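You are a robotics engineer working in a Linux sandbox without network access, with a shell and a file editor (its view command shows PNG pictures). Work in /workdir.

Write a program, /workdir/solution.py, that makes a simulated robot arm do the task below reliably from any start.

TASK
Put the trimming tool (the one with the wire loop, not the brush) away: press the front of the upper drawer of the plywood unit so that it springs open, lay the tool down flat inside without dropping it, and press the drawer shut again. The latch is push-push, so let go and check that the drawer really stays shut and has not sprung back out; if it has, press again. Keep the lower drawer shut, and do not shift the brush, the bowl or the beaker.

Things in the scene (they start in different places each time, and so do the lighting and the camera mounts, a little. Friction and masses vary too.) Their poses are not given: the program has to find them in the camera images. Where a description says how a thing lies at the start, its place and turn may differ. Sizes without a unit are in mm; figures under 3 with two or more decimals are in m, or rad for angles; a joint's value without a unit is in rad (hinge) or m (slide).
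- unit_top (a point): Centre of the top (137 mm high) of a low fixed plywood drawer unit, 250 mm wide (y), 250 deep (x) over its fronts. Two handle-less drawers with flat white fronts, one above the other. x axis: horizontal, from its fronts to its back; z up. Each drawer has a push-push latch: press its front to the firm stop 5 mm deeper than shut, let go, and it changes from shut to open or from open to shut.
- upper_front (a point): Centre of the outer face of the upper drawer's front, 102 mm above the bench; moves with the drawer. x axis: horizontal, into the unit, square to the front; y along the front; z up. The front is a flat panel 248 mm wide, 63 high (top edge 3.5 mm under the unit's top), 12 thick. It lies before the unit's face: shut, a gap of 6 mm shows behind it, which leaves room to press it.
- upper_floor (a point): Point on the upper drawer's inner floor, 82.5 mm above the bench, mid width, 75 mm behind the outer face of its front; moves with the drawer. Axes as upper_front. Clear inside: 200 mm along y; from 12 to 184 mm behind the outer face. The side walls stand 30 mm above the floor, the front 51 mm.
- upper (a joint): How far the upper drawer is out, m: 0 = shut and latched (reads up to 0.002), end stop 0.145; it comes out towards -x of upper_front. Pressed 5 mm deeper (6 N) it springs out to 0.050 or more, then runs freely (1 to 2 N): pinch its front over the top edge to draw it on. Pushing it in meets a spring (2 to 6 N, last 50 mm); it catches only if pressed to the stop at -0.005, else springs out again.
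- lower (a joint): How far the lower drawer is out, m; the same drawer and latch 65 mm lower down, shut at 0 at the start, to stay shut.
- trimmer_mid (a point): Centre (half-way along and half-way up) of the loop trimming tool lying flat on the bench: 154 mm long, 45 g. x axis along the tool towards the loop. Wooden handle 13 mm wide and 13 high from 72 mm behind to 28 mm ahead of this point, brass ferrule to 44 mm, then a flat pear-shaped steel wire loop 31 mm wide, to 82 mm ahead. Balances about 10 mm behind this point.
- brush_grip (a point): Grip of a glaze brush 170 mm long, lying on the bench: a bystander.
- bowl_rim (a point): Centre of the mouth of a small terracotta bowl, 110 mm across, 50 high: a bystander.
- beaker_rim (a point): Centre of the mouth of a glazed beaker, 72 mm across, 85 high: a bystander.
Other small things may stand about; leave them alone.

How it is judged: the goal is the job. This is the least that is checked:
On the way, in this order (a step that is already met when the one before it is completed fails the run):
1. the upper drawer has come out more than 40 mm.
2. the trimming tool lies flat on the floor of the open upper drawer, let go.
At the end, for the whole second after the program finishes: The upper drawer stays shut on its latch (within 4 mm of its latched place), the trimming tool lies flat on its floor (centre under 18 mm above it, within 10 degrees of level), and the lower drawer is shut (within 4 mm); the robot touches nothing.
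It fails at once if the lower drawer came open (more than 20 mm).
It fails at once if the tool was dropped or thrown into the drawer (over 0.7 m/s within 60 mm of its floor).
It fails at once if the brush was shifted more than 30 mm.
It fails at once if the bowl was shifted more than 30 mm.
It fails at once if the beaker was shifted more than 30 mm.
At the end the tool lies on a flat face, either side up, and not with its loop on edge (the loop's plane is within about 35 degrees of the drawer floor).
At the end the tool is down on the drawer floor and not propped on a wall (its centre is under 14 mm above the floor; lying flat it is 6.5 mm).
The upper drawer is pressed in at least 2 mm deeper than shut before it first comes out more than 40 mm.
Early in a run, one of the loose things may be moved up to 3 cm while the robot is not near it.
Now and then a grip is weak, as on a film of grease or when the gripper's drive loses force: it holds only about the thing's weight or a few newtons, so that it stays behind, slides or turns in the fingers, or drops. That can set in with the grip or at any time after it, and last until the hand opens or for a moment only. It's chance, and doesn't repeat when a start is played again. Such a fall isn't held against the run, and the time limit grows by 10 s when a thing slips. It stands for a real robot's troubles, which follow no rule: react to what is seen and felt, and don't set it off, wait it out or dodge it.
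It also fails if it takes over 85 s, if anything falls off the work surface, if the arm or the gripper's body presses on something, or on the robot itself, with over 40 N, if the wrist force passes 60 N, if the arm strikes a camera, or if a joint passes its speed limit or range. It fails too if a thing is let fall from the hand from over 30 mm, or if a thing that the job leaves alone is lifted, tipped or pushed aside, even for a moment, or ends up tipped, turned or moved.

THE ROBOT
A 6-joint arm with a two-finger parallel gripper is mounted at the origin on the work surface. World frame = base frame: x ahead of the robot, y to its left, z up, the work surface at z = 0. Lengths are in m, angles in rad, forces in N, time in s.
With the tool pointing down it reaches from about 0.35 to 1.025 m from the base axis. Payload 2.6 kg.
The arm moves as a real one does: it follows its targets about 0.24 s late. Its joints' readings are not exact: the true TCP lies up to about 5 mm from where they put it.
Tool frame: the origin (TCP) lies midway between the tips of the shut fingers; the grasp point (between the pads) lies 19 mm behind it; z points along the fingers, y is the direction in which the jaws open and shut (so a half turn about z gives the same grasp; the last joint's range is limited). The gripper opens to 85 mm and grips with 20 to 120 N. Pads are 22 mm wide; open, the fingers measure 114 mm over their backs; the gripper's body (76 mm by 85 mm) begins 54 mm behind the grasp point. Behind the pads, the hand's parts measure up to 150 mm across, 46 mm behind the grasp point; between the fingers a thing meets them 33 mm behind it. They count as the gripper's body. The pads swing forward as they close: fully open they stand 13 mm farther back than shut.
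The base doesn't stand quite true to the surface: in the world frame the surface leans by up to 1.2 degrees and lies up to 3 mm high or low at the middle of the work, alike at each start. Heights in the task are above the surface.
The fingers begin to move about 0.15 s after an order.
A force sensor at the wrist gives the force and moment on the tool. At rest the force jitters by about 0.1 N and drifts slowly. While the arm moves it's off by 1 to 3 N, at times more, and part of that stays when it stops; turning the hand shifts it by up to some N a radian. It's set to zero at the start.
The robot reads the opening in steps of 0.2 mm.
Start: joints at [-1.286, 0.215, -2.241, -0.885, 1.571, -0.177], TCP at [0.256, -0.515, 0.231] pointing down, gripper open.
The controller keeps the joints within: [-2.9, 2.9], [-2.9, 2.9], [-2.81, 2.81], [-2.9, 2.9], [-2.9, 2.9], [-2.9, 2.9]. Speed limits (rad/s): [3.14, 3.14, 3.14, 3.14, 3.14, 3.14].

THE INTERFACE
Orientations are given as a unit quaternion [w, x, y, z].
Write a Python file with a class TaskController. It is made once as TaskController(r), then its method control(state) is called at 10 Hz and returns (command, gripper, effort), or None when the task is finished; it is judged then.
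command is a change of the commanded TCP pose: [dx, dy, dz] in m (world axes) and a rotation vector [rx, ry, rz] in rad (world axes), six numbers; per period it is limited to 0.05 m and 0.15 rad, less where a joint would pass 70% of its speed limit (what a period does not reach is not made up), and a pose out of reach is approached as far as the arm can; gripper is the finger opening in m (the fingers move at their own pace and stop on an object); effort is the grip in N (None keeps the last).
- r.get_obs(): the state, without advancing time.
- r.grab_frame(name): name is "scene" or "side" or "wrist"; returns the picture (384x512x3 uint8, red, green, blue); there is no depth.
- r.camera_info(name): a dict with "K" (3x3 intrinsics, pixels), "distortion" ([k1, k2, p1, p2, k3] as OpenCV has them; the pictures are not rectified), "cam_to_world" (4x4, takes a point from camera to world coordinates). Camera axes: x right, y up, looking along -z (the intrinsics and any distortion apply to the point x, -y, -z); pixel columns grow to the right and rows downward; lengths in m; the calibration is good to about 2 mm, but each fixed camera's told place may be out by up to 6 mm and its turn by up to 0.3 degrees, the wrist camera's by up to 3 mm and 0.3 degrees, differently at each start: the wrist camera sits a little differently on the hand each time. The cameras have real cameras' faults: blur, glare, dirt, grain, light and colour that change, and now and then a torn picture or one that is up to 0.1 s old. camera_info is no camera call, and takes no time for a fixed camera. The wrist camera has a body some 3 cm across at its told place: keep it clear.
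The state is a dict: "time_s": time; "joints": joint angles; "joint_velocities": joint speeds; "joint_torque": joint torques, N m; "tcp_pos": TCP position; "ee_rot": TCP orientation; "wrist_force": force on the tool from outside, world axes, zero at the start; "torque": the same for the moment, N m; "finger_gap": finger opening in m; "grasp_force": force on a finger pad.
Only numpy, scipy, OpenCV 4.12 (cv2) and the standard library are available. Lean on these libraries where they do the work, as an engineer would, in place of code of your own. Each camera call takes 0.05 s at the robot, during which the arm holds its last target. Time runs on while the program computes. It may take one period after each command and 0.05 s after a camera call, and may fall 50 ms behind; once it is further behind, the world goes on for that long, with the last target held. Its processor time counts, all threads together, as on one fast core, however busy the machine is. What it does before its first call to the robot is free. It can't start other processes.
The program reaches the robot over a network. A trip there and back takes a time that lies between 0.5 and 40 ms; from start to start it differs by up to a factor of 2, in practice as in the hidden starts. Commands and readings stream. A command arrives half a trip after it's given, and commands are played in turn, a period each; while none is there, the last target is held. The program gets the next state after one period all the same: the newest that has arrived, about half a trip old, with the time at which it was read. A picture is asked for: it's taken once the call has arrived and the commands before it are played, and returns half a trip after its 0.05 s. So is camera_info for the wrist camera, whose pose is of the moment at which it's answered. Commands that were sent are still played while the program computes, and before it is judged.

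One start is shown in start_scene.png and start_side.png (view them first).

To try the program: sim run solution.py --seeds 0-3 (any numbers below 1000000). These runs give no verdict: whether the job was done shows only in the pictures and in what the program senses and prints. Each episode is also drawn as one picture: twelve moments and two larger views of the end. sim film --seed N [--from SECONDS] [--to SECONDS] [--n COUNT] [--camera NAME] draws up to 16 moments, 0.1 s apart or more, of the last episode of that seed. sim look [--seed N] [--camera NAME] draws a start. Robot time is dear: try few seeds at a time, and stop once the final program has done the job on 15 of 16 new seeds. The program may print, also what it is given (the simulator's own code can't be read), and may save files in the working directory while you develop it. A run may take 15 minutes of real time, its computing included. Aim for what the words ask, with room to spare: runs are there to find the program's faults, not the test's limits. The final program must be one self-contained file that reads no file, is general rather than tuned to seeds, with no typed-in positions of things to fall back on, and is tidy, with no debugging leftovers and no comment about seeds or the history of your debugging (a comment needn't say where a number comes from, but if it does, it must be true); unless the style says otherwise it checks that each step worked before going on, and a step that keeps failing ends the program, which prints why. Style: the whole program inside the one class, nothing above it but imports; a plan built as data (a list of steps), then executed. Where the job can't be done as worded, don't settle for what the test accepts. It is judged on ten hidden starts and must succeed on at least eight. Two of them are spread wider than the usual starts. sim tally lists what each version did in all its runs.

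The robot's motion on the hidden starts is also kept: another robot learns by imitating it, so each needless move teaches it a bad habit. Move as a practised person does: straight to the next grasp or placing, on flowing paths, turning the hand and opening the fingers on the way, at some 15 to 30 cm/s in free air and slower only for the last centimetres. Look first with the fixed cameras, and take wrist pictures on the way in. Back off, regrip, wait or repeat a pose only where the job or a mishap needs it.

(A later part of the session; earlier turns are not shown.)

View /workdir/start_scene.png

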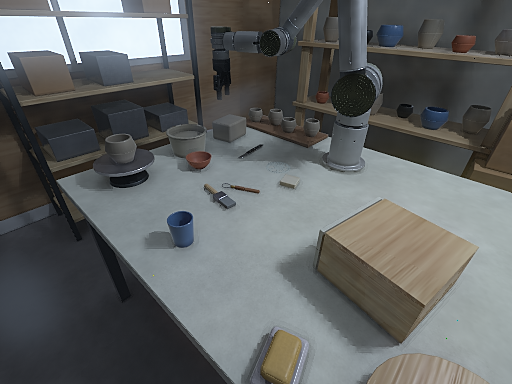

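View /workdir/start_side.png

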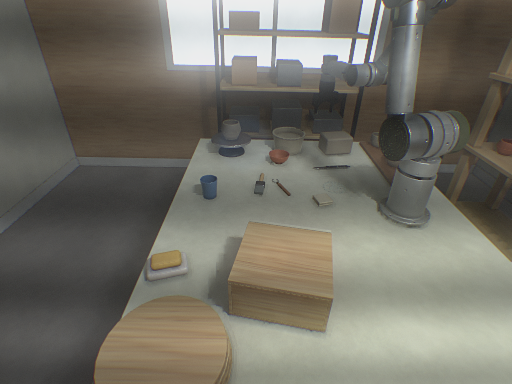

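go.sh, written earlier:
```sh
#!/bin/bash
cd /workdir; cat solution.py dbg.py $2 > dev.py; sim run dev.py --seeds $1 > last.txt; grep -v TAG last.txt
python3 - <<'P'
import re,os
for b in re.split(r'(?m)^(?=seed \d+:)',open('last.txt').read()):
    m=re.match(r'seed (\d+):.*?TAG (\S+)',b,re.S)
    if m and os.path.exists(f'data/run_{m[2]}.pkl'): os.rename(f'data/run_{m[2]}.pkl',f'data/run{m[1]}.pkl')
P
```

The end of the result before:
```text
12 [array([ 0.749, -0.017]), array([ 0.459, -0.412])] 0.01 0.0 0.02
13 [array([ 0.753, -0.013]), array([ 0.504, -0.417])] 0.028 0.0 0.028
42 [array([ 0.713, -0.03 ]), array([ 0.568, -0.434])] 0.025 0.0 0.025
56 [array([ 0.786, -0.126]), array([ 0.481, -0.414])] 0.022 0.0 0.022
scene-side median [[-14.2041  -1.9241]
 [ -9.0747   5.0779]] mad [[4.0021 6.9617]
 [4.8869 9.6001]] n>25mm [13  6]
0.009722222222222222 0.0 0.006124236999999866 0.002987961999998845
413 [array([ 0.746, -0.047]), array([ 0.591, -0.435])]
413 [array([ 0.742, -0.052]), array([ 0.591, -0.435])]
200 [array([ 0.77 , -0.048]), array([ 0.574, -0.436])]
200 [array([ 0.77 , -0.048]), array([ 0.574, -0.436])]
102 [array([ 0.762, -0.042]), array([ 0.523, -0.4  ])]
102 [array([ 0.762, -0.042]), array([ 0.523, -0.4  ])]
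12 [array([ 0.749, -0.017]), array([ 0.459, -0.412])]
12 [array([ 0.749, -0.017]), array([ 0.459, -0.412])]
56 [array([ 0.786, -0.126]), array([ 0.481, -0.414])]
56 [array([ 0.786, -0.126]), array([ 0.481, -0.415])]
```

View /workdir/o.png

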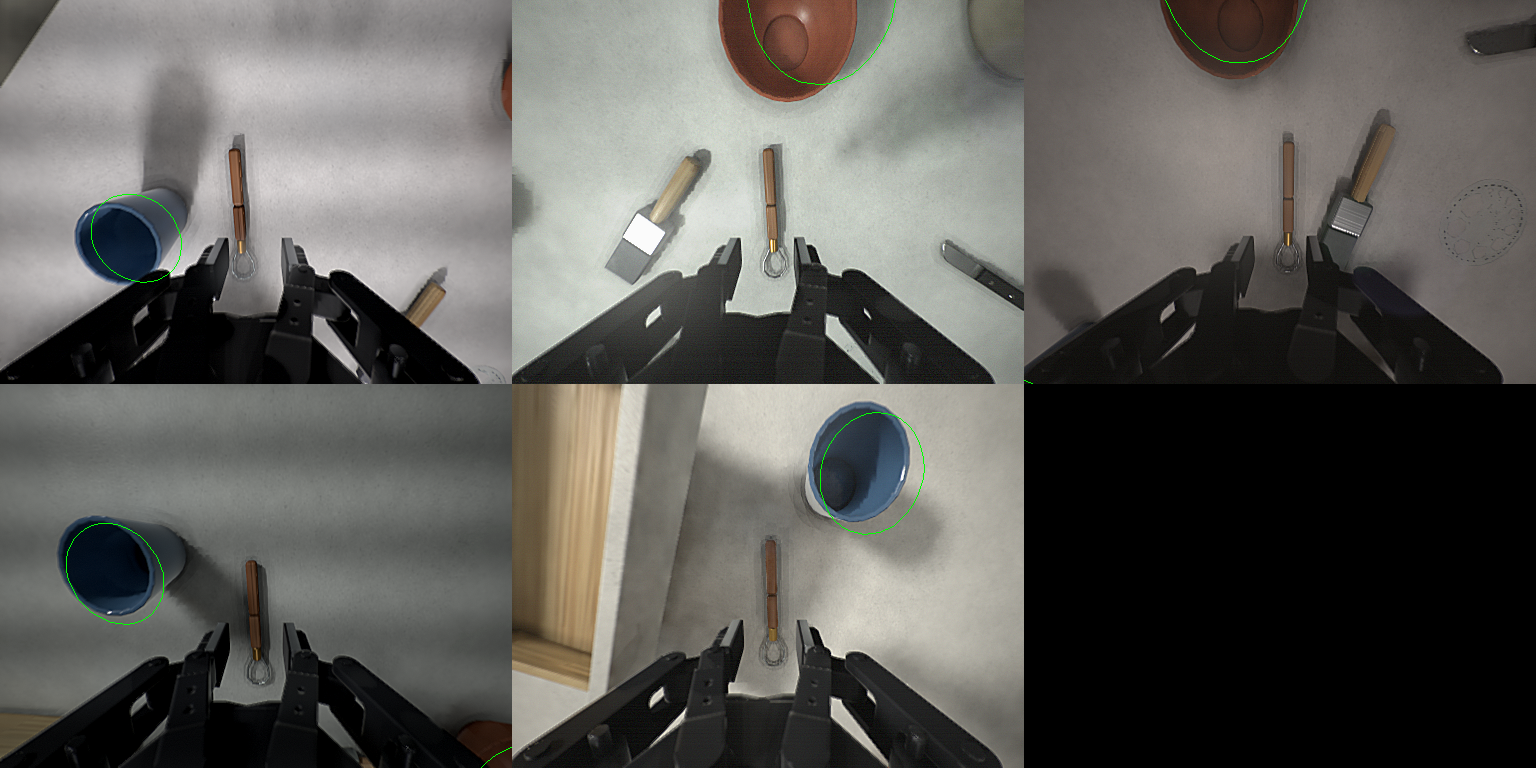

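```bash
cd /workdir && cat solution.py; cat t10.py go.sh
```

```text
import cv2
import numpy as np
from scipy.ndimage import map_coordinates
from scipy.optimize import least_squares
from scipy.spatial.transform import Rotation


class TaskController:
    """Puts the loop trimming tool away in the upper push-push drawer.

    At the unit the hand points down and its jaws move along the drawer's travel, so one
    orientation serves for pressing, pinching the front and laying the tool in.
    Steps are generators that yield once per control period and raise Failed on a mishap;
    one may return the name of the step to go on with.
    """

    class Failed(Exception):
        """A step did not work; `resume` names the step to go on with (default: the same)."""

        def __init__(self, why, resume=None):
            super().__init__(why)
            self.resume = resume

    UP = np.array([0.0, 0.0, 1.0])
    PERIOD = 0.1

    # The unit, in its own frame: origin on the bench under the middle of the shut fronts'
    # outer face, x into the unit, z up.
    CARCASS = np.array([[x, y, z] for z in (0.0, 0.137) for x, y in
                        ((0.018, -0.125), (0.25, -0.125), (0.25, 0.125), (0.018, 0.125))])
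    FRONT_TOP, FRONT_THICK, FLOOR, LATCH_TRAVEL = 0.1335, 0.012, 0.0825, 0.005
    HALF_FRONT, HALF_INSIDE, FACE, INSIDE_BACK = 0.124, 0.100, 0.018, 0.184
    AJAR, SPRUNG, ENOUGH_OUT, DRAWN_OUT = 0.020, 0.050, 0.118, 0.132    # the hand fits in at ENOUGH_OUT
    PRESS_Z, PINCH_Z, CLEAR_Z, CARRY_Z, OVERVIEW_Z = 0.112, 0.117, 0.153, 0.172, 0.26    # TCP heights

    # The tool, along its axis from its centre towards the loop.
    BUTT, BALANCE, TIP, HANDLE = -0.072, -0.010, 0.082, 0.013

    # The tall bystanders: radius, height, and the mix of colour channels in which each stands out.
    POTS = ((0.036, 0.085, (-1.0, 0.0, 0.0)), (0.055, 0.050, (0.0, 1.0, 0.0)))

    # The hand.
    FINGER = 0.0125             # thickness of a fingertip
    OPEN_FRONT, OPEN_TOOL, OPEN_RELEASE = 0.042, 0.038, 0.030
    # Seen from above in the hand's frame, (x from, x to, half width) of the knuckles, body and camera.
    FOOTPRINT = ((-0.022, 0.022, 0.075), (-0.040, 0.040, 0.045), (0.0, 0.088, 0.023))
    # Seen from the side at OPEN_TOOL, its half width against the height above the fingertips.
    PROFILE = np.array([(0.0, 0.031), (0.028, 0.032), (0.038, 0.053), (0.094, 0.068), (0.12, 0.068)])
    # Ways to grip, plainest first: (shift from the balance, lean of the hand about the tool's axis).
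    GRIPS = sorted(((shift, lean) for shift in (0.0, -0.015, 0.015, -0.03) for lean in (0.0, -0.13, 0.13, -0.26, 0.26)),
                   key=lambda grip: abs(grip[0]) + abs(grip[1]) / 8)
    ROOM_MARGIN, ROOM_SLACK = 0.015, 0.009      # clearance aimed for, and how much of it may be given up
    NEAREST = 0.41              # paths keep this far from the arm's base axis
    SWING = 0.003               # how far the fingertips stand back from the TCP at OPEN_TOOL
    PINCH_FORCE, GRIP_FORCE = 20.0, 40.0
    SPEED, CREEP, ACCELERATION, TURN_RATE = 0.27, 0.008, 0.6, 1.1
    TOUCH_FORCE, STOP_FORCE, BUMP_FORCE = 2.5, 10.5, 18.0
    # The arm's response: its position is this weighted mean of its past targets.
    LAG_TIMES = np.array([0.1, 0.2, 0.3, 0.4, 0.5, 0.6])
    LAG_WEIGHTS = np.array([0.105, 0.405, 0.265, 0.14, 0.055, 0.03])

    def __init__(self, r):
        self.r = r
        self.plan = [
            # name, action, tries, whether it is needed (None: always)
            ("survey", self.survey, 3, None),
            ("press open", self.press_open, 4, lambda: self.tool is None or self.room() > self.SPRUNG),
            ("find tool", self.search_tool, 5, lambda: self.tool is None),
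            ("draw out", self.draw_out, 3, lambda: self.AJAR < self.out < self.ENOUGH_OUT <= self.room()),
            ("make room", self.make_room, 3, self.drawer_in_way),
            ("pick tool", self.pick_tool, 5, None),
            ("press open, tool in hand", self.press_open, 4, lambda: self.out < self.AJAR),
            ("hook out", self.hook_out, 4, lambda: self.out < self.ENOUGH_OUT - self.ROOM_SLACK),
            ("lay tool in", self.lay_tool_in, 5, None),
            ("press shut", self.press_shut, 4, None),
        ]
        self.template_points, self.templates = self.draw_templates()
        self.routine = None
        self.origin = self.inward = self.unit_yaw = None    # the unit's frame, and the hand's yaw square to it
        self.out = 0.0                                      # how far the upper drawer is out
        self.tool = None                                    # the last sighting of the tool
        self.look_alikes = []                               # places where a sighting proved false
        self.pots = []                                      # centre, radius and height of each
        self.holding = self.in_contact = False
        self.underside = self.loop_side = self.held_at = None   # how the tool sits in the hand

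    # ------------------------------------------------------------------ running the plan

    def control(self, state):
        self.note(state)
        if self.routine is None:
            self.start()
        try:
            next(self.routine)
        except StopIteration:
            return None
        return self.command(), self.opening, self.effort

    def start(self):
        self.goal = self.position.copy()
        self.yaw, self.lean = np.arctan2(self.axes[1, 0], self.axes[0, 0]), 0.0
        self.sent_turn = self.turn(self.yaw, self.lean)
        self.speed, self.opening, self.effort = 0.0, self.gap, self.GRIP_FORCE
        self.sent = [np.r_[self.time, self.goal]]
        self.droop = np.zeros(3)
        self.wrist_info = self.r.camera_info("wrist")
        hand = np.eye(4)
        hand[:3, :3], hand[:3, 3] = self.axes, self.position
        self.wrist_mount = np.linalg.inv(hand) @ self.wrist_info["cam_to_world"]
        self.routine = self.execute()

    def execute(self):
        names = [name for name, *_ in self.plan]
        failures = dict.fromkeys(names, 0)
        index = 0
        while index < len(self.plan):
            name, action, tries, needed = self.plan[index]
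            try:
                jump = (yield from action()) if needed is None or needed() else None
                index = names.index(jump) if jump else index + 1
            except self.Failed as failure:
                print(f"{self.time:.1f} s, {name}: {failure}")
                failures[name] += 1
                if failures[name] == tries:
                    print(f"Giving up: '{name}' failed {tries} times.")
                    return
                index = names.index(failure.resume or name)
        print(f"Done after {self.time:.1f} s: the tool is in the drawer and the drawer stays shut.")

    # ------------------------------------------------------------------ the steps

    def survey(self):
        """Find the unit and the tool with the fixed cameras."""
        views = [self.look(name) for name in ("scene", "side")]
        self.find_unit(views)
        self.tool = self.find_tool(views, 0.0)
        self.find_pots(views[0])
        yield

    def press_open(self):
        """Press the shut front, give way as it springs out and rise above it."""
        yield from self.press()
        back = -self.SPRUNG - self.reach() - 0.008
        over_front = self.at(self.FRONT_THICK / 3 - self.SPRUNG, self.CLEAR_Z)
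        top = self.at(back, self.CARRY_Z) if self.holding else over_front
        yield from self.glide([self.at(back, self.PRESS_Z), top], speed=0.16)
        self.in_contact = False
        yield from self.wait_for(lambda: self.local(self.position)[2] > self.FRONT_TOP - 0.008)
        if not self.holding:
            self.opening = self.OPEN_FRONT
        yield
        views = [self.look(name) for name in ("scene", "wrist")]
        self.out = self.measure_out(views[1])
        if self.out < self.AJAR:
            raise self.Failed("the drawer has not sprung open")
        if self.tool is not None and not self.holding:
            self.find_pots(views[0])
            self.tool = self.find_tool(views, 0.0, self.tool["centre"], least=0.72) or self.tool

    def search_tool(self):
        """Look for a lost tool on the bench, in the drawer and on the unit."""
        self.opening = self.OPEN_TOOL
        yield from self.glide([self.above(self.goal, 0.10 if self.local(self.goal)[0] < -0.25 else 0.18)])
        yield from self.wait(3)
        for cameras in (["wrist"], ["scene", "side"]):
            views = [self.look(name) for name in cameras]
            found = [self.find_tool(views, level) for level in (0.0, self.FLOOR, self.CARCASS[-1, 2])]
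            self.tool = max(filter(None, found), key=lambda tool: tool["score"], default=None)
            if self.tool is not None:
                return "press shut" if self.stowed() else None
        # The drawer may hide it: look from before the front and then, if need be, push the drawer back.
        if self.local(self.goal)[2] > self.OVERVIEW_Z - 0.01 and self.out > self.SPRUNG + 0.01:
            yield from self.push_back(self.SPRUNG)
        overview = self.at(-self.out - 0.1, self.OVERVIEW_Z) - 0.04 * self.heading(self.unit_yaw)
        yield from self.glide([self.above(self.goal, self.CARRY_Z), overview], self.unit_yaw)
        raise self.Failed("the tool is nowhere to be seen")

    def draw_out(self):
        """Pinch the front over its top edge, ease the grip so that it cannot bind, and draw it on."""
        middle, play = self.FRONT_THICK / 2, 0.002
        self.opening = self.OPEN_FRONT
        yield from self.wait_for(lambda: self.gap > 0.02)
        yield from self.glide(self.route(self.at(middle - self.out, self.PINCH_Z), self.CLEAR_Z - 0.005),
                              self.unit_yaw, speed=0.15)
        self.opening, self.effort = 0.0, self.PINCH_FORCE
        yield from self.wait_for(lambda: self.gap < self.FRONT_THICK + 0.015)
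        self.in_contact = True
        yield from self.wait(2)
        if abs(self.gap - self.FRONT_THICK) > 0.004:
            self.in_contact = False
            yield from self.glide([self.above(self.goal, self.CLEAR_Z)])
            yield from self.wait(3)
            self.out = self.measure_out(self.look("wrist"))
            raise self.Failed("the fingers missed the front", "press open" if self.out < self.AJAR else None)
        self.opening = self.FRONT_THICK + 2 * play
        out = min(self.DRAWN_OUT, self.room())
        for _ in self.glide([self.at(middle - play - out, self.PINCH_Z)], speed=0.16):
            self.in_contact = self.gap < self.FRONT_THICK + play
            self.out = middle - play - self.local(self.position)[0]
            yield
        yield from self.wait_for(lambda: (self.position - self.goal) @ self.inward < 0.012)
        self.out, self.opening, self.in_contact = out, self.OPEN_TOOL, False
        yield

    def make_room(self):
        """Push the drawer back, or shut if its spring leaves no choice, to uncover a tool close to it."""
        if self.room() < -self.ROOM_SLACK:
            raise self.Failed("the tool lies too close to the unit to be gripped")
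        if self.room() < self.SPRUNG:
            yield from self.press_shut()
        else:
            yield from self.push_back(max(self.room() - 0.005, self.SPRUNG))

    def pick_tool(self):
        """Come down over the tool, feel for what it lies on and grip it near its balance."""
        self.opening = self.OPEN_TOOL
        grip, yaw, lean = self.grip_pose()
        hover = grip + 0.07 * self.UP
        if np.linalg.norm((grip - self.goal)[:2]) < 0.03:
            yield from self.glide([hover], yaw, end_speed=0.05, lean=lean)
        else:
            yield from self.glide(self.route(hover, self.CLEAR_Z), yaw, end_speed=0.1, straight=(0.04, 0.07),
                                  lean=lean)
        expected = self.tool
        # On wood the two ends are hard to tell apart, so an earlier close look decides.
        facing = self.heading(expected["yaw"]) if expected["level"] and expected["close"] else None
        for _ in range(2):
            self.tool = self.find_tool([self.look("wrist")], expected["level"], expected["centre"],
                                       0.48 if expected["level"] else 0.68, facing)
            if self.tool is not None:
                break
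            yield from self.wait(3)
        else:
            if expected["score"] < 0.75:
                self.look_alikes.append(expected["centre"])
            raise self.Failed("the tool is not where it was taken to be", "find tool")
        if self.stowed():
            return "press shut"
        if self.drawer_in_way():
            raise self.Failed("the drawer is in the way", "make room")
        grip, yaw, lean = self.grip_pose()
        if abs(lean - self.lean) > 0.01:
            yield from self.glide([grip + 0.06 * self.UP], yaw, end_speed=0.05, lean=lean)
        # A leaning hand meets the bench with one fingertip, which rises again as the fingers close.
        dip_open, dip_shut = (abs(np.sin(lean)) * (gap / 2 + 0.007) for gap in (self.OPEN_TOOL, self.HANDLE))
        yield from self.glide([grip + 0.035 * self.UP, grip + (dip_open + 0.003) * self.UP], yaw, speed=0.15,
                              end_speed=self.CREEP, straight=(0.0, 0.02), lean=lean)
        yield from self.touch_down(grip[2] - 0.018)
        surface = self.position[2] + self.SWING - dip_open
        self.goal[2] = surface + dip_shut + 0.0015
        self.opening, self.effort = 0.0, self.GRIP_FORCE
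        yield from self.wait_for(lambda: self.gap < self.HANDLE + 0.004)
        yield from self.wait(1)
        self.in_contact = False
        self.underside = self.position[2] - surface
        self.loop_side = np.sign(self.heading(self.yaw) @ self.heading(self.tool["yaw"]))
        self.held_at = (grip - self.tool["centre"]) @ self.heading(self.tool["yaw"])
        if not abs(self.gap - self.HANDLE) < 0.004:
            self.lose_tool("the fingers missed the handle")
        self.holding = True

    def hook_out(self):
        """With the tool in hand, dip the fingers behind the front and draw the drawer on."""
        yield from self.glide(self.route(self.in_drawer(self.PINCH_Z), self.CARRY_Z), self.unit_yaw,
                              straight=(0.11, 0.07))
        behind = self.FRONT_THICK + self.reach()
        travel = self.local(self.goal)[0] - (behind - self.DRAWN_OUT)
        for _ in self.glide([self.goal - travel * self.inward], speed=0.12):
            self.out = max(self.out, behind - self.local(self.goal)[0])
            yield

    def lay_tool_in(self):
        """Set the tool down in the middle of the drawer's open floor, let go and see that it lies there."""
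        rest = self.in_drawer(self.FLOOR + self.underside)
        over = rest + 0.006 * self.UP
        hooked = self.inside(self.goal) and self.local(self.goal)[2] > self.FLOOR + 0.02
        path = [self.in_drawer(self.PINCH_Z), over] if hooked else self.route(over, self.CARRY_Z)
< truncated lines 278-595 >
...rix[0, 2], matrix[1, 1] * y + matrix[1, 2]], -1)

    def sample(self, view, points):
        """The channels at a 2-D array of world points, and which of the points are in sight."""
        pixels = self.project(view, points).astype(np.float32)
        values = cv2.remap(view["image"], pixels, None, cv2.INTER_LINEAR, borderMode=cv2.BORDER_REPLICATE)
        rows, columns = view["image"].shape[:2]
        u, v = pixels[..., 0], pixels[..., 1]
        seen = (u > 0) & (u < columns - 1) & (v > 0) & (v < rows - 1)
        if "hand" in view:
            # Where each line of sight crosses the plane of the fingertips.
            eye = self.wrist_mount[:3, 3]
            ray = (points - view["hand"][:3, 3]) @ view["hand"][:3, :3] - eye
            x, y = (eye[i] - ray[..., i] * eye[2] / ray[..., 2] for i in (0, 1))
            seen &= (x > 0.017) | ((np.abs(y) < view["gap"] / 2 - 0.005) & (x > -0.045))
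        return values, seen

    def carcass(self, pose):
        x, y, z, yaw = pose
        return self.turn(yaw, 0.0).apply(self.CARCASS) + [x, y, z]

    def find_unit(self, views):
        """Fit the carcass to the outline of the plywood in the fixed cameras."""
        bench = self.grid(np.arange(0.2, 0.95, 0.004), np.arange(-0.5, 0.7, 0.004), 0.0)
        # The footprint is where a column of the unit's height looks wooden in every view.
        warmth = []
        for view in views:
            layers = [self.sample(view, bench + z * self.UP)[0][..., 0] for z in (0.005, 0.07, 0.132)]
            warmth.append(np.min(layers, axis=0) - np.median(layers[0]))
        warmth = np.min(warmth, axis=0)
        wood = (warmth > 0.5 * np.percentile(warmth, 97)).astype(np.uint8)
        wood = cv2.morphologyEx(wood, cv2.MORPH_OPEN, cv2.getStructuringElement(cv2.MORPH_ELLIPSE, (9, 9)))
        count, labels, stats, _ = cv2.connectedComponentsWithStats(wood)
        if count < 2:
            raise self.Failed("the unit is nowhere to be seen")
        footprint = bench[labels == 1 + stats[1:, cv2.CC_STAT_AREA].argmax()]
        centre, _, angle = cv2.minAreaRect(footprint[:, :2].astype(np.float32))
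        # The fronts face along the bench, away from the side camera.
        yaw = np.radians((angle - 45) % 90 + 45)
        pose = np.r_[np.r_[centre, 0] - self.CARCASS[:, 0].mean() * self.heading(yaw), yaw]
        for reach in (14, 7, 4):
            edges = [self.outline_edges(view, pose, reach) for view in views]
            fit = least_squares(lambda p: np.concatenate([
                ((self.project(view, mix @ self.carcass(p)) - found) * normals).sum(1)
                for view, (mix, normals, found) in zip(views, edges)]), pose, loss="soft_l1", f_scale=0.7)
            pose = fit.x
        if np.sum(np.abs(fit.fun) < 2) < 80:
            raise self.Failed("the unit's outline does not fit")
        # The fitted height is noisy, so only a part of it is believed; touch settles the rest.
        self.origin, self.inward = pose[:3] * [1, 1, 0.3], self.heading(pose[3])
        self.unit_yaw = pose[3] - np.pi / 2

    def find_pots(self, view):
        """Place the beaker and the bowl by the middles of their coloured outlines."""
        self.pots = []
        for radius, height, mix in self.POTS:
            area = self.grid(np.arange(0.3, 0.98, 0.004), np.arange(-0.6, 0.3, 0.004), 0.55 * height)
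            colour = cv2.GaussianBlur(self.sample(view, area)[0] @ np.float32(mix), (0, 0), 1.0)
            colour -= np.median(colour)
            wide = cv2.morphologyEx(colour, cv2.MORPH_OPEN, cv2.getStructuringElement(cv2.MORPH_ELLIPSE, (11, 11)))
            _, labels = cv2.connectedComponents((wide > wide.max() / 2).astype(np.uint8))
            self.pots.append((area[labels == labels.flat[wide.argmax()]].mean(0), radius, height))

    def outline_edges(self, view, pose, reach):
        """Points of the carcass's outline (as mixes of its corners), their outward normals and
        the pixels within `reach` of them at which the wood ends."""
        corners = self.project(view, self.carcass(pose))
        first = cv2.convexHull(corners.astype(np.float32), returnPoints=False).ravel()
        second = np.roll(first, -1)
        t = np.linspace(0.08, 0.92, 16)[:, None]
        mix = np.vstack([np.eye(8)[i] * (1 - t) + np.eye(8)[j] * t for i, j in zip(first, second)])
        sides = np.repeat(corners[second] - corners[first], len(t), axis=0)
        normals = sides[:, ::-1] * [1, -1] / np.linalg.norm(sides, axis=1)[:, None]
        pixels = self.project(view, mix @ self.carcass(pose))
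        offsets = np.arange(-reach, reach + 0.1, 0.25)
        lines = pixels[:, None] + offsets[:, None] * normals[:, None]
        inner, outer = (map_coordinates(view["image"][..., 0], (lines + d * normals[:, None]).T[::-1],
                                        order=1, mode="nearest").T for d in (-1.5, 1.5))
        drop = inner - outer
        good = drop.max(1) > 0.08
        return mix[good], normals[good], lines[np.arange(len(lines)), drop.argmax(1)][good]

    def measure_out(self, view):
        """How far the upper drawer is out, from where its wood gives way to its white front; 0 if none shows."""
        xs = np.arange(-0.165, 0.06, 0.001)
        strip = self.grid(xs, np.arange(0.02, 0.09, 0.002), self.FRONT_TOP)
        values, seen = self.sample(view, self.origin + strip @ np.array(
            [self.inward, self.heading(self.unit_yaw), self.UP]))
        known = seen.mean(0) > 0.5
        xs, warmth = xs[known], np.median(values[..., 0], axis=0)[known]
        # Brightly lit wood looks pale, so the outermost lasting rise in warmth counts, however small.
        for i in range(10, np.searchsorted(xs[:-25], self.FACE)):
            before = max(warmth[i - 10:i - 2].mean(), view["neutral"])
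            if min(warmth[i + 2], np.percentile(warmth[i + 2:i + 25], 15)) > before + 0.08:
                edge = xs[i - 2 + np.argmax(np.diff(warmth[i - 2:i + 10]))]
                return max(0.0, self.FRONT_THICK - edge)
        return 0.0

    @classmethod
    def draw_templates(cls):
        """Points round a tool in its own frame and, for each thing to be recognised, how the
        channels there differ from the background."""
        def draw(parts):
            picture = np.zeros((100, 360, 3), np.float32)       # 0.5 mm a pixel
            for outline, colour in parts:                       # outlines in mm
                pixels = ((np.array(outline) + [90, 25]) * 2).astype(np.int32)
                if len(outline) == 2:
                    cv2.rectangle(picture, *pixels, colour, -1)
                else:
                    cv2.polylines(picture, [pixels], False, colour, 4)
            picture = cv2.resize(cv2.GaussianBlur(picture, (0, 0), 3), (72, 20), interpolation=cv2.INTER_AREA)
            return picture.reshape(-1, 3)

        half = [(44, 4), (58, 13), (68, 15), (78, 10), (82, 0)]
        trimmer = (half + [(x, -y) for x, y in half[::-1]], [(28, -5), (44, 5)], [(-72, -7), (28, 7)])
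        brush = ([(-80, -8), (-2, 8)], [(-2, -19), (88, 19)])
        templates = {
            "on bench": draw(zip(trimmer, [(0, 0, -0.7), (0.8, -0.06, -0.2), (0.6, 0.13, -0.7)])),
            "on wood": draw(zip(trimmer, [(-0.5, 0, -0.1), (0.3, -0.06, 0), (0.15, 0.13, -0.4)])),
            "brush": draw(zip(brush, [(0.6, 0.04, -0.25), (-0.1, 0, -0.7)])),
        }
        points = cls.grid((np.arange(72) + 0.5) * 0.0025 - 0.09, (np.arange(20) + 0.5) * 0.0025 - 0.025, 0.0)
        return points.reshape(-1, 3), templates

    def match(self, view, name, poses, shaft_only=False):
        """Correlation of a template with the view for each pose (x, y, z, yaw), over what is in sight."""
        template = self.templates[name]
        # Under the hand and in the drawer there are hard shadows, so brightness counts for little.
        gains = np.array((1, 4.5, 0.15) if "hand" in view or name == "on wood" else (1, 3, 0.45))
        cos, sin = np.cos(poses[:, 3:]), np.sin(poses[:, 3:])
        a, b, _ = self.template_points.T
        points = poses[:, None, :3] + np.stack([cos * a - sin * b, sin * a + cos * b, 0 * cos * a], -1)
        values, seen = self.sample(view, points)
        seen &= values[..., 0] > view["neutral"] - 0.25      # anything bluer is the beaker, in the way
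        if shaft_only:
            seen &= (np.abs(b) < 0.016) & (a > -0.086) & (a < 0.056)
        share = seen / np.maximum(seen.sum(1, keepdims=True), 1)
        image, model = values * gains, template * gains
        image_mean, model_mean = np.einsum("np,npc->nc", share, image), share @ model
        cross = (share * np.einsum("npc,pc->np", image, model)).sum(1) - (image_mean * model_mean).sum(1)
        image_var = (share * np.einsum("npc,npc->np", image, image)).sum(1) - (image_mean ** 2).sum(1)
        model_var = share @ (model ** 2).sum(1) - (model_mean ** 2).sum(1)
        in_sight = seen @ np.abs(template[:, 1]) / np.abs(template[:, 1]).sum()
        return cross / np.sqrt((image_var + 0.003) * (model_var + 1e-6)) * np.minimum(1, in_sight / 0.6)

    def fit_template(self, view, name, pose, facing=None):
        """The best score and pose for a handle seen at `pose`: either way round, or towards `facing`."""
        # A neighbour could sway the whole patch, so the trimming tool is aligned by its shaft alone.
        shaft_only = name != "brush"
        fits = []
        for start in (pose, pose + [0, 0, 0, np.pi]):
            if facing is not None and self.heading(start[3]) @ facing < 0:
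                continue
            slides = np.arange(-0.02, 0.085, 0.008)[:, None] * np.r_[self.heading(start[3]), 0]
            scores = self.match(view, name, start + slides, shaft_only)
            start = start + slides[scores.argmax()]
            for size in (0.004, 0.002, 0.002, 0.001, 0.001) if scores.max() > 0.3 else ():
                moves = size * np.array([np.r_[self.heading(start[3]), 0],
                                         np.r_[self.heading(start[3] + np.pi / 2) / 2, 0], [0, 0, 0, 12]])
                scores = self.match(view, name, start + np.vstack([np.zeros(4), moves, -moves]), shaft_only)
                better = np.maximum(scores[1:4], scores[4:]) > scores[0]
                start = start + (np.sign(scores[1:4] - scores[4:]) * better) @ moves
            whole = self.match(view, name, start[None])[0]
            fits.append((scores.max() + whole, whole, start))
        return max(fits, key=lambda fit: fit[0])[1:]

    def could_lie(self, view, point, level):
        """Whether the tool could be lying at this point on this level, in sight of the camera."""
        if level > 0:
            return self.level_under(point) == level
        ray = view["cam_to_world"][:3, 3] - point
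        hidden = self.level_under(point + ray * self.FLOOR / ray[2]) > 0
        ruled_out = "hand" not in view and any(np.linalg.norm(point - p) < 0.05 for p in self.look_alikes)
        return not (hidden or ruled_out)

    def find_tool(self, views, level, near=None, least=0.48, facing=None):
        """The trimming tool lying `level` above the bench, anywhere or near a point; None if not seen."""
        z = self.origin[2] + level + self.HANDLE / 2
        step = 0.0025
        if near is None:
            area = self.grid(np.arange(0.25, 0.95, step), np.arange(-0.55, 0.55, step), z)
        else:
            area = self.grid(*(c + np.arange(-0.15, 0.15, step) for c in near[:2]), z)
        best = None
        for view in views:
            values, seen = self.sample(view, area)
            # Candidates are reddish bars about as wide as a handle.
            red = cv2.GaussianBlur(values @ np.array([0.15 if level else 0.6, 2.5, 0], np.float32), (0, 0), 1.0)
            bars = cv2.morphologyEx(red, cv2.MORPH_TOPHAT, np.ones((13, 13), np.uint8)) * seen
            threshold = max(0.12, 0.4 * np.partition(bars, -150, axis=None)[-150])
            _, labels, stats, _ = cv2.connectedComponentsWithStats((bars > threshold).astype(np.uint8))
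            for label in 1 + np.flatnonzero(stats[1:, cv2.CC_STAT_AREA] > 40):
                blob = area[labels == label]
                spread, axes = np.linalg.eigh(np.cov(blob[:, :2].T))
                width, length = np.sqrt(12 * np.abs(spread))
                guess = np.r_[blob.mean(0), np.arctan2(axes[1, 1], axes[0, 1])]
                if not (0.03 < length < 0.17 and 0.006 < width < 0.03):
                    continue
                if not self.could_lie(view, guess[:3], level):
                    continue
                score, pose = self.fit_template(view, "on wood" if level else "on bench", guess, facing)
                if score < least:
                    continue
                if level == 0 and score < max(0.6, self.fit_template(view, "brush", guess)[0] + 0.06):
                    continue
                least = score
                best = {"centre": pose[:3], "yaw": pose[3], "level": level, "score": score, "close": "hand" in view}
        return best
from t1 import *
import time
c.yaw=0; rng=np.random.default_rng(0); n=0;N=0;short=0; D=[]; ims=[]
for i in range(60):
    d=load(i); vs=[mk(d[k+'_i'],d[k][0]) for k in ('scene','side')]; c.out=0; c.find_unit(vs); c.tool=c.find_tool(vs,0)
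    c.find_pots(vs[1]); b=c.pots; t=time.process_time(); c.find_pots(vs[0]); tp=time.process_time()-t
    D.append([(p[0]-q[0])[:2]*1e3 for p,q in zip(c.pots,b)])
    t=time.process_time(); g=c.grip_pose(); tg=time.process_time()-t; c0=c.pot_clearance(c.tool['centre']-.01*c.heading(c.tool['yaw'])-[0,0,.0065],g[1],0)
    if c0<.04: print(i,[p[0][:2].round(3) for p in c.pots],round(c0,3),g[2],round(c.pot_clearance(*g),3))
    T=dict(c.tool)
    for k in range(12):
        a=k*np.pi/6; c.tool=dict(T,centre=T['centre']+.025*c.heading(a)); g=c.grip_pose(); N+=1; n+=g[2]!=0; short+=c.pot_clearance(*g)<.003
D=np.array(D); print('scene-side median',np.median(D,0),'mad',np.median(abs(D-np.median(D,0)),0),'n>25mm',(np.linalg.norm(D,axis=2)>25).sum(0)); print(n/N,short/N,tp,tg)
for sd in (413,200,102,12,56):
    d=pickle.load(open(f'data/run{sd}.pkl','rb')); c.wrist_mount=d['mount']
    for p in [p for p in d['pics'] if p[2]=='scene'][:2]: c.find_pots(mk(p[4],p[3])); print(sd,[q[0][:2].round(3) for q in c.pots])
    p=[p for p in d['pics'] if p[1]=='pick tool'][0]; im=p[3].copy()
    for ce,r,h in c.pots:
        a=np.linspace(0,6.28,40); uv=c.project(p[4],np.c_[ce[0]+r*np.cos(a),ce[1]+r*np.sin(a),a*0+h]); cv2.polylines(im,[uv.astype(np.int32)],True,(0,255,0))
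    ims.append(im)
cv2.imwrite('o.png',np.vstack([np.hstack(ims[:3]),np.hstack(ims[3:]+[im*0])])[...,::-1])
#!/bin/bash
cd /workdir; cat solution.py dbg.py $2 > dev.py; sim run dev.py --seeds $1 > last.txt; grep -v TAG last.txt
python3 - <<'P'
import re,os
for b in re.split(r'(?m)^(?=seed \d+:)',open('last.txt').read()):
    m=re.match(r'seed (\d+):.*?TAG (\S+)',b,re.S)
    if m and os.path.exists(f'data/run_{m[2]}.pkl'): os.rename(f'data/run_{m[2]}.pkl',f'data/run{m[1]}.pkl')
P
```

```bash
cd /workdir && sed -n 276,597p solution.py
```

```text
        hooked = self.inside(self.goal) and self.local(self.goal)[2] > self.FLOOR + 0.02
        path = [self.in_drawer(self.PINCH_Z), over] if hooked else self.route(over, self.CARRY_Z)
        yield from self.glide(path, self.unit_yaw, end_speed=self.CREEP, straight=(0.11, 0.09))
        yield from self.touch_down(rest[2] - 0.015, firm_above=rest[2] + 0.007)
        self.goal[2] = self.position[2]
        self.opening, self.holding = self.OPEN_RELEASE, False
        yield from self.wait_for(lambda: self.gap > self.HANDLE + 0.003)
        self.in_contact = False
        top = self.above(self.goal, self.CLEAR_Z)
        yield from self.glide([top, top - 0.025 * self.inward], end_speed=0.15)
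        self.tool = self.find_tool([self.look("wrist")], self.FLOOR, rest,
                                   facing=self.loop_side * self.heading(self.yaw))
        if not self.stowed():
            raise self.Failed("the tool is not seen lying on the drawer's floor", "find tool")

    def press_shut(self):
        """Push the drawer home, let go and see that it stays there."""
        yield from self.press()
        yield from self.glide([self.at(-0.05, self.PRESS_Z), self.at(-0.075, self.CLEAR_Z)], speed=0.16)
        self.in_contact = False
        yield from self.wait(5)
        self.out = self.measure_out(self.look("wrist"))
        if self.out > self.AJAR:
            raise self.Failed("the drawer has sprung back out")
        self.out = 0.0

    # ------------------------------------------------------------------ parts of steps

    def approach_front(self, end_speed):
        """Bring the shut fingers to just before the upper front, moving towards it."""
        touch = -self.out - self.reach()
        x, _, z = self.local(self.goal)
        if x < touch - 0.1 and z > self.PRESS_Z:
            path = [self.at(touch - 0.07, self.PRESS_Z + 0.008)]
        else:
            clear = min(touch, -self.SPRUNG - self.reach()) - 0.025
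            path = self.route(self.at(clear, self.PRESS_Z), self.CLEAR_Z)
        self.opening = 0.0
        yield from self.glide(path + [self.at(touch - 0.016, self.PRESS_Z)], self.unit_yaw,
                              end_speed=end_speed, straight=(0.09 * self.holding, 0.08))

    def press(self):
        """Push the upper front to its firm stop with the back of a finger."""
        is_open = self.out > self.AJAR
        yield from self.approach_front(0.06 if is_open else 0.02)
        unloaded = self.force.copy()
        stop = np.inf
        if is_open:
            stop = self.LATCH_TRAVEL - self.reach()
            for _ in self.glide([self.at(stop - 0.006, self.PRESS_Z)], speed=0.15, end_speed=0.02):
                self.in_contact = self.local(self.position)[0] > -self.SPRUNG
                yield
        while self.local(self.goal)[0] < 0.025:
            push, x = (unloaded - self.force) @ self.inward, self.local(self.position)[0]
            if push > (self.BUMP_FORCE if is_open and x < stop - 0.003 else self.STOP_FORCE):
                break
            if push > self.TOUCH_FORCE:
                self.in_contact = True
                if stop == np.inf:
                    stop = x + self.LATCH_TRAVEL
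            near_stop = self.local(self.goal)[0] > stop - 0.001
            self.goal += self.inward * self.PERIOD * (self.CREEP if near_stop else 0.02)
            yield
        self.speed, self.in_contact = 0.0, True
        # The stop is a better mark of where the unit stands than any picture.
        miss = self.local(self.position)[0] + self.reach() - self.LATCH_TRAVEL
        if abs(miss) < 0.02 and not is_open:
            self.origin += miss * self.inward

    def push_back(self, out):
        """Push the open drawer in until it is `out` out, and rise clear of it."""
        yield from self.approach_front(0.06)
        yield from self.glide([self.at(-out - self.FINGER, self.PRESS_Z)], speed=0.15)
        self.out = out
        yield from self.wait(2)
        yield from self.glide([self.at(-out - self.FINGER - 0.012, self.CLEAR_Z)])
        self.opening = self.OPEN_TOOL

    def touch_down(self, lowest, firm_above=np.inf):
        """Creep down until something is felt; above `firm_above`, firmly enough to level a tilted tool."""
        unloaded = self.force[2]
        while self.goal[2] > lowest:
            if self.force[2] - unloaded > (self.STOP_FORCE if self.position[2] > firm_above else self.TOUCH_FORCE):
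                break
            self.goal[2] -= self.CREEP * self.PERIOD
            yield
        self.speed = 0.0
        self.in_contact = True

    def lose_tool(self, why):
        self.tool, self.holding = None, False
        raise self.Failed(why, "find tool")

    # ------------------------------------------------------------------ geometry

    def grip_pose(self):
        """The point under the grip, and the hand's yaw and lean: the plainest that clears the pots."""
        turn = (self.tool["yaw"] - self.unit_yaw + np.pi / 2) % np.pi - np.pi / 2
        # For a tool nearly square to the front either turn will do: keep to the one already made.
        other = turn - np.copysign(np.pi, turn)
        if abs(other) < 1.9 and abs(self.unit_yaw + other - self.yaw) < 0.5:
            turn = other
        under = self.tool["centre"] - self.HANDLE / 2 * self.UP
        poses = [(under + (self.BALANCE + shift) * self.heading(self.tool["yaw"]), self.unit_yaw + turn, lean)
                 for shift, lean in self.GRIPS]
        return max(poses, key=lambda pose: min(self.pot_clearance(*pose), self.ROOM_MARGIN))

    def pot_clearance(self, point, yaw, lean):
        """How near the knuckles and body of the hand come to a pot on the way down to a grip."""
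        heights = np.arange(0.0, 0.12, 0.004)
        widths = np.interp(heights, *self.PROFILE.T)
        sides = [np.column_stack([np.full_like(heights, x), sign * widths, heights])
                 for x in (-0.018, 0.0, 0.018) for sign in (-1, 1)]
        body = self.grid([-0.04, 0.04], np.linspace(-0.045, 0.045, 7), 0.073).reshape(-1, 3)
        points = point + self.turn(yaw, lean).apply(np.vstack(sides + [body]))
        return min(np.min(np.linalg.norm(points[points[:, 2] < height + 0.005, :2] - centre[:2], axis=1),
                          initial=np.inf) - radius for centre, radius, height in self.pots)

    def room(self):
        """How far the drawer may be out while the hand grips the tool and lifts it."""
        if self.tool["level"] > 0:
            return np.inf

        def cover(box, origin, yaw):
            points = self.grid(np.linspace(box[0], box[1], 15), np.linspace(-box[2], box[2], 15), 0.0)
            return origin + self.turn(yaw, 0.0).apply(points.reshape(-1, 3))

        grip, yaw, lean = self.grip_pose()
        hand = grip + self.turn(yaw, lean).apply(0.1 * self.UP)
        tool = cover((self.BUTT, self.TIP, self.HANDLE), self.tool["centre"], self.tool["yaw"])
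        x, y, _ = self.local(np.vstack([tool] + [cover(box, hand, yaw) for box in self.FOOTPRINT])).T
        return np.min(-x[np.abs(y) < self.HALF_FRONT + self.ROOM_MARGIN], initial=np.inf) - self.ROOM_MARGIN

    def drawer_in_way(self):
        return self.out > self.room() + self.ROOM_SLACK

    def reach(self):
        """From the TCP to the back of a finger, with the fingers shut or on the tool."""
        return self.FINGER + self.holding * self.HANDLE / 2

    def in_drawer(self, z):
        """Where the TCP must be to hold the tool over the middle of the drawer's opening."""
        middle = self.at((self.FRONT_THICK - self.out + self.FACE) / 2, z)
        return middle + self.heading(self.unit_yaw) * self.loop_side * self.held_at

    def inside(self, point):
        """Whether a point is between the upper drawer's walls."""
        x, y, _ = self.local(point)
        return self.FRONT_THICK < x + self.out < self.INSIDE_BACK and abs(y) < self.HALF_INSIDE

    def stowed(self):
        """Whether the wrist camera saw the tool on the drawer's floor with neither end over a wall."""
        return self.tool is not None and self.tool["close"] and self.tool["level"] == self.FLOOR and all(
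            self.inside(self.tool["centre"] + 0.95 * end * self.heading(self.tool["yaw"]))
            for end in (self.BUTT, self.TIP))

    def level_under(self, point):
        """The height of what a thing over this point would lie on."""
        x, y, _ = self.local(point)
        if abs(y) > self.HALF_FRONT or not -self.out < x < self.CARCASS[:, 0].max():
            return 0.0
        return self.FLOOR if x < self.FACE else self.CARCASS[-1, 2]

    def route(self, target, height):
        """Waypoints to `target`: up, across at `height` or more, and down."""
        return [self.above(self.goal, height), self.above(target, height), target]

    def above(self, point, height):
        return np.r_[point[:2], max(point[2], self.origin[2] + height)]

    def at(self, x, z):
        """A point in the unit's middle plane, in the world."""
        return self.origin + x * self.inward + z * self.UP

    def local(self, points):
        """World points in the unit's frame."""
        return (points - self.origin) @ np.column_stack([self.inward, np.cross(self.UP, self.inward), self.UP])

    @staticmethod
    def heading(yaw):
        return np.array([np.cos(yaw), np.sin(yaw), 0.0])

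    @staticmethod
    def turn(yaw, lean):
        return Rotation.from_euler("ZX", [yaw, lean])

    @staticmethod
    def grid(xs, ys, z):
        x, y = np.meshgrid(xs, ys)
        return np.stack([x, y, np.full_like(x, z)], -1)

    # ------------------------------------------------------------------ motion

    def note(self, state):
        self.time, self.gap = state["time_s"], state["finger_gap"]
        self.position, self.force = np.array(state["tcp_pos"]), np.array(state["wrist_force"])
        self.axes = Rotation.from_quat(state["ee_rot"], scalar_first=True).as_matrix()

    def command(self):
        """The change of target that brings the hand to `goal`, allowing for the arm's droop."""
        past = np.array(self.sent[-30:])
        lagged = np.array([np.interp(self.time - self.LAG_TIMES, past[:, 0], c) for c in past[:, 1:].T])
        if not self.in_contact:
            pace = np.linalg.norm(lagged[:, 0] - lagged[:, 3]) / 0.3
            error = self.position - lagged @ self.LAG_WEIGHTS - self.droop
            self.droop += error * 0.4 / (1 + (pace / 0.12) ** 2)
        last = past[-1, 1:]
        target = self.goal - self.droop
        now = max(self.r.get_obs()["time_s"], past[-1, 0])
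        self.sent += [np.r_[now, last], np.r_[now + self.PERIOD - 0.001, target]]
        turn = self.turn(self.yaw, self.lean)
        change, self.sent_turn = turn * self.sent_turn.inv(), turn
        return np.r_[target - last, change.as_rotvec()]

    def glide(self, waypoints, yaw=None, speed=SPEED, end_speed=0.0, straight=(0.0, 0.0), lean=0.0):
        """Move along the waypoints with rounded corners; stop short on a bump or if the tool is lost.

        The hand turns to `yaw` and `lean` on the way, but not within the `straight` distances of the two ends.
        """
        rounding = 0.05
        corners = [self.goal.copy()]
        for point in waypoints:
            line = np.linspace(corners[-1], point, 11)
            radii = np.linalg.norm(line[:, :2], axis=1)
            if radii.min() < min(self.NEAREST, radii[0], radii[-1]) - 0.01:
                scale = self.NEAREST / radii.min()
                corners.append(line[radii.argmin()] * [scale, scale, 1])
            if np.linalg.norm(point - corners[-1]) > 0.002:
                corners.append(point)
        if len(corners) == 1:
            corners.append(self.goal + 1e-4 * self.UP)
        curve = [corners[0]]
        u = np.linspace(0, 1, 20)[:, None]
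        for a, b, c in zip(corners, corners[1:], corners[2:]):
            enter, leave = (b + (p - b) * min(0.49, rounding / np.linalg.norm(p - b)) for p in (a, c))
            curve.extend((1 - u) ** 2 * enter + 2 * u * (1 - u) * b + u ** 2 * leave)
        curve = np.array(curve + [corners[-1]])
        along = np.r_[0, np.cumsum(np.linalg.norm(np.diff(curve, axis=0), axis=1))]
        s, ds = np.linspace(0, along[-1], max(8, int(along[-1] / 0.002)), retstep=True)
        points = np.column_stack([np.interp(s, along, c) for c in curve.T])

        lead, tail = np.minimum(straight, 0.4 * s[-1])
        share = np.clip((s - lead) / (s[-1] - lead - tail), 0, 1)
        change = np.zeros(2) if yaw is None else np.array([yaw - self.yaw, lean - self.lean])
        angles = [self.yaw, self.lean] + np.outer(share ** 2 * (3 - 2 * share), change)
        bend = np.linalg.norm(np.gradient(np.gradient(points, ds, axis=0), ds, axis=0), axis=1)
        v = np.minimum(speed, np.sqrt(1.5 * self.ACCELERATION / (bend + 1e-9)))
        v = np.minimum(v, self.TURN_RATE / (np.linalg.norm(np.gradient(angles, ds, axis=0), axis=1) + 1e-9))
        v[0], v[-1] = min(v[0], self.speed), min(v[-1], end_speed)
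        v = np.sqrt(np.min(v ** 2 + 2 * self.ACCELERATION * np.abs(s[:, None] - s), axis=1))
        times = np.r_[0, np.cumsum(2 * ds / (v[1:] + v[:-1]))]

        ticks = int(np.ceil(times[-1] / self.PERIOD))
        for t in np.arange(1, ticks + 1) * times[-1] / ticks:
            self.goal = np.array([np.interp(t, times, c) for c in points.T])
            self.yaw, self.lean, self.speed = (np.interp(t, times, c) for c in (*angles.T, v))
            yield
            if self.holding and not self.in_contact and self.gap < 0.006:
                self.lose_tool("the tool has slipped from the fingers")
            if not self.in_contact and np.linalg.norm(self.force) > self.BUMP_FORCE:
                self.goal = self.position + 0.005 * self.force / np.linalg.norm(self.force)
                yield from self.wait(4)
                raise self.Failed("the hand has bumped into something")

    def wait(self, periods):
        self.speed = 0.0
        for _ in range(periods):
            yield

    def wait_for(self, condition, timeout=1.0):
        deadline = self.time + timeout
        while not condition() and self.time < deadline:
            yield from self.wait(1)

    # ------------------------------------------------------------------ seeing

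    def look(self, name):
        """A picture with its camera's calibration; for the wrist, with the hand's pose at that moment."""
        earlier = self.time, self.position, self.axes
        picture = self.r.grab_frame(name)
        self.note(self.r.get_obs())
        if name == "wrist":
            view = dict(self.wrist_info)
            share = np.clip(1 - 0.05 / max(self.time - earlier[0], 0.05), 0, 1)
            hand = np.eye(4)
            hand[:3, 3] = earlier[1] + share * (self.position - earlier[1])
            turn = Rotation.from_matrix(self.axes @ earlier[2].T) ** share
            hand[:3, :3] = turn.as_matrix() @ earlier[2]
            view.update(cam_to_world=hand @ self.wrist_mount, hand=hand, gap=self.gap)
        else:
            view = dict(self.r.camera_info(name))
        view["image"] = self.channels(picture, 1.3 if name == "wrist" else 0.8)
        view["neutral"] = self.neutral(view["image"])
        return view

    @staticmethod
    def channels(picture, blur):
        """Warmth, redness beyond that of pale wood, and brightness, from the logs of the colours."""
        logs = np.log(cv2.GaussianBlur(picture.astype(np.float32), (0, 0), blur) + 12)
        return cv2.transform(logs, np.array([[1, 0, -1], [0.65, -1, 0.35], [1 / 3, 1 / 3, 1 / 3]]))

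    @staticmethod
    def neutral(image):
        """The warmth of grey in this light: that of the cooler of the picture's well-lit parts."""
        pixels = image[::4, ::4].reshape(-1, 3)
        return np.percentile(pixels[pixels[:, 2] >= np.percentile(pixels[:, 2], 40), 0], 20)

    @staticmethod
    def project(view, points):
        """Pixels of world points."""
        pose, matrix = np.asarray(view["cam_to_world"]), np.asarray(view["K"])
        k1, k2, p1, p2, k3 = view["distortion"]
        p = (points - pose[:3, 3]) @ pose[:3, :3]
        depth = np.maximum(-p[..., 2], 1e-3)
        x, y = np.clip(p[..., 0] / depth, -1.4, 1.4), np.clip(-p[..., 1] / depth, -1.4, 1.4)
        r = x * x + y * y
        radial = 1 + r * (k1 + r * (k2 + r * k3))
        x, y = (x * radial + 2 * p1 * x * y + p2 * (r + 2 * x * x),
                y * radial + 2 * p2 * x * y + p1 * (r + 2 * y * y))
        return np.stack([matrix[0, 0] * x + matrix[0, 2], matrix[1, 1] * y + matrix[1, 2]], -1)

    def sample(self, view, points):
```

```bash
cd /workdir && python3 - <<'P'
s=open('solution.py').read()
s=s.replace('''    # The tall bystanders: radius, height, and the mix of colour channels in which each stands out.
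    POTS = ((0.036, 0.085, (-1.0, 0.0, 0.0)), (0.055, 0.050, (0.0, 1.0, 0.0)))''','''    # Beaker and bowl: radius, height, height of the outline's middle, and the mix of channels that shows each.
    POTS = ((0.036, 0.085, 0.054, (-1.0, 0.0, 0.0)), (0.055, 0.050, 0.039, (0.0, 1.0, 0.0)))''')
s=s.replace("for radius, height, mix in self.POTS:","for radius, height, middle, mix in self.POTS:").replace("0.004), 0.55 * height)","0.004), middle)")
open('solution.py','w').write(s)
P
python3 t10.py
```

View /workdir/o.png

```text
1 [array([ 0.76 , -0.092]), array([ 0.582, -0.417])] 0.034 0.0 0.034
12 [array([ 0.754, -0.01 ]), array([ 0.472, -0.393])] 0.019 0.0 0.019
13 [array([ 0.756, -0.009]), array([ 0.516, -0.397])] 0.03 0.0 0.03
25 [array([ 0.749, -0.067]), array([ 0.523, -0.423])] 0.023 0.0 0.023
42 [array([ 0.717, -0.024]), array([ 0.578, -0.414])] 0.013 0.0 0.026
56 [array([ 0.79 , -0.118]), array([ 0.494, -0.396])] 0.029 0.0 0.029
57 [array([0.72 , 0.013]), array([ 0.565, -0.44 ])] 0.025 0.0 0.025
scene-side median [[-9.2821 -6.3072]
 [ 1.3259  1.7191]] mad [[4.1302 6.2703]
 [4.6546 9.5267]] n>25mm [10  1]
0.011111111111111112 0.0 0.00578028400000008 0.002525871000001345
413 [array([ 0.748, -0.042]), array([ 0.601, -0.415])]
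413 [array([ 0.745, -0.048]), array([ 0.601, -0.415])]
200 [array([ 0.773, -0.043]), array([ 0.585, -0.417])]
200 [array([ 0.773, -0.043]), array([ 0.585, -0.417])]
102 [array([ 0.765, -0.038]), array([ 0.535, -0.381])]
102 [array([ 0.765, -0.038]), array([ 0.535, -0.382])]
12 [array([ 0.754, -0.01 ]), array([ 0.472, -0.393])]
12 [array([ 0.754, -0.01 ]), array([ 0.472, -0.393])]
56 [array([ 0.79 , -0.118]), array([ 0.494, -0.395])]
56 [array([ 0.79 , -0.118]), array([ 0.494, -0.396])]
```

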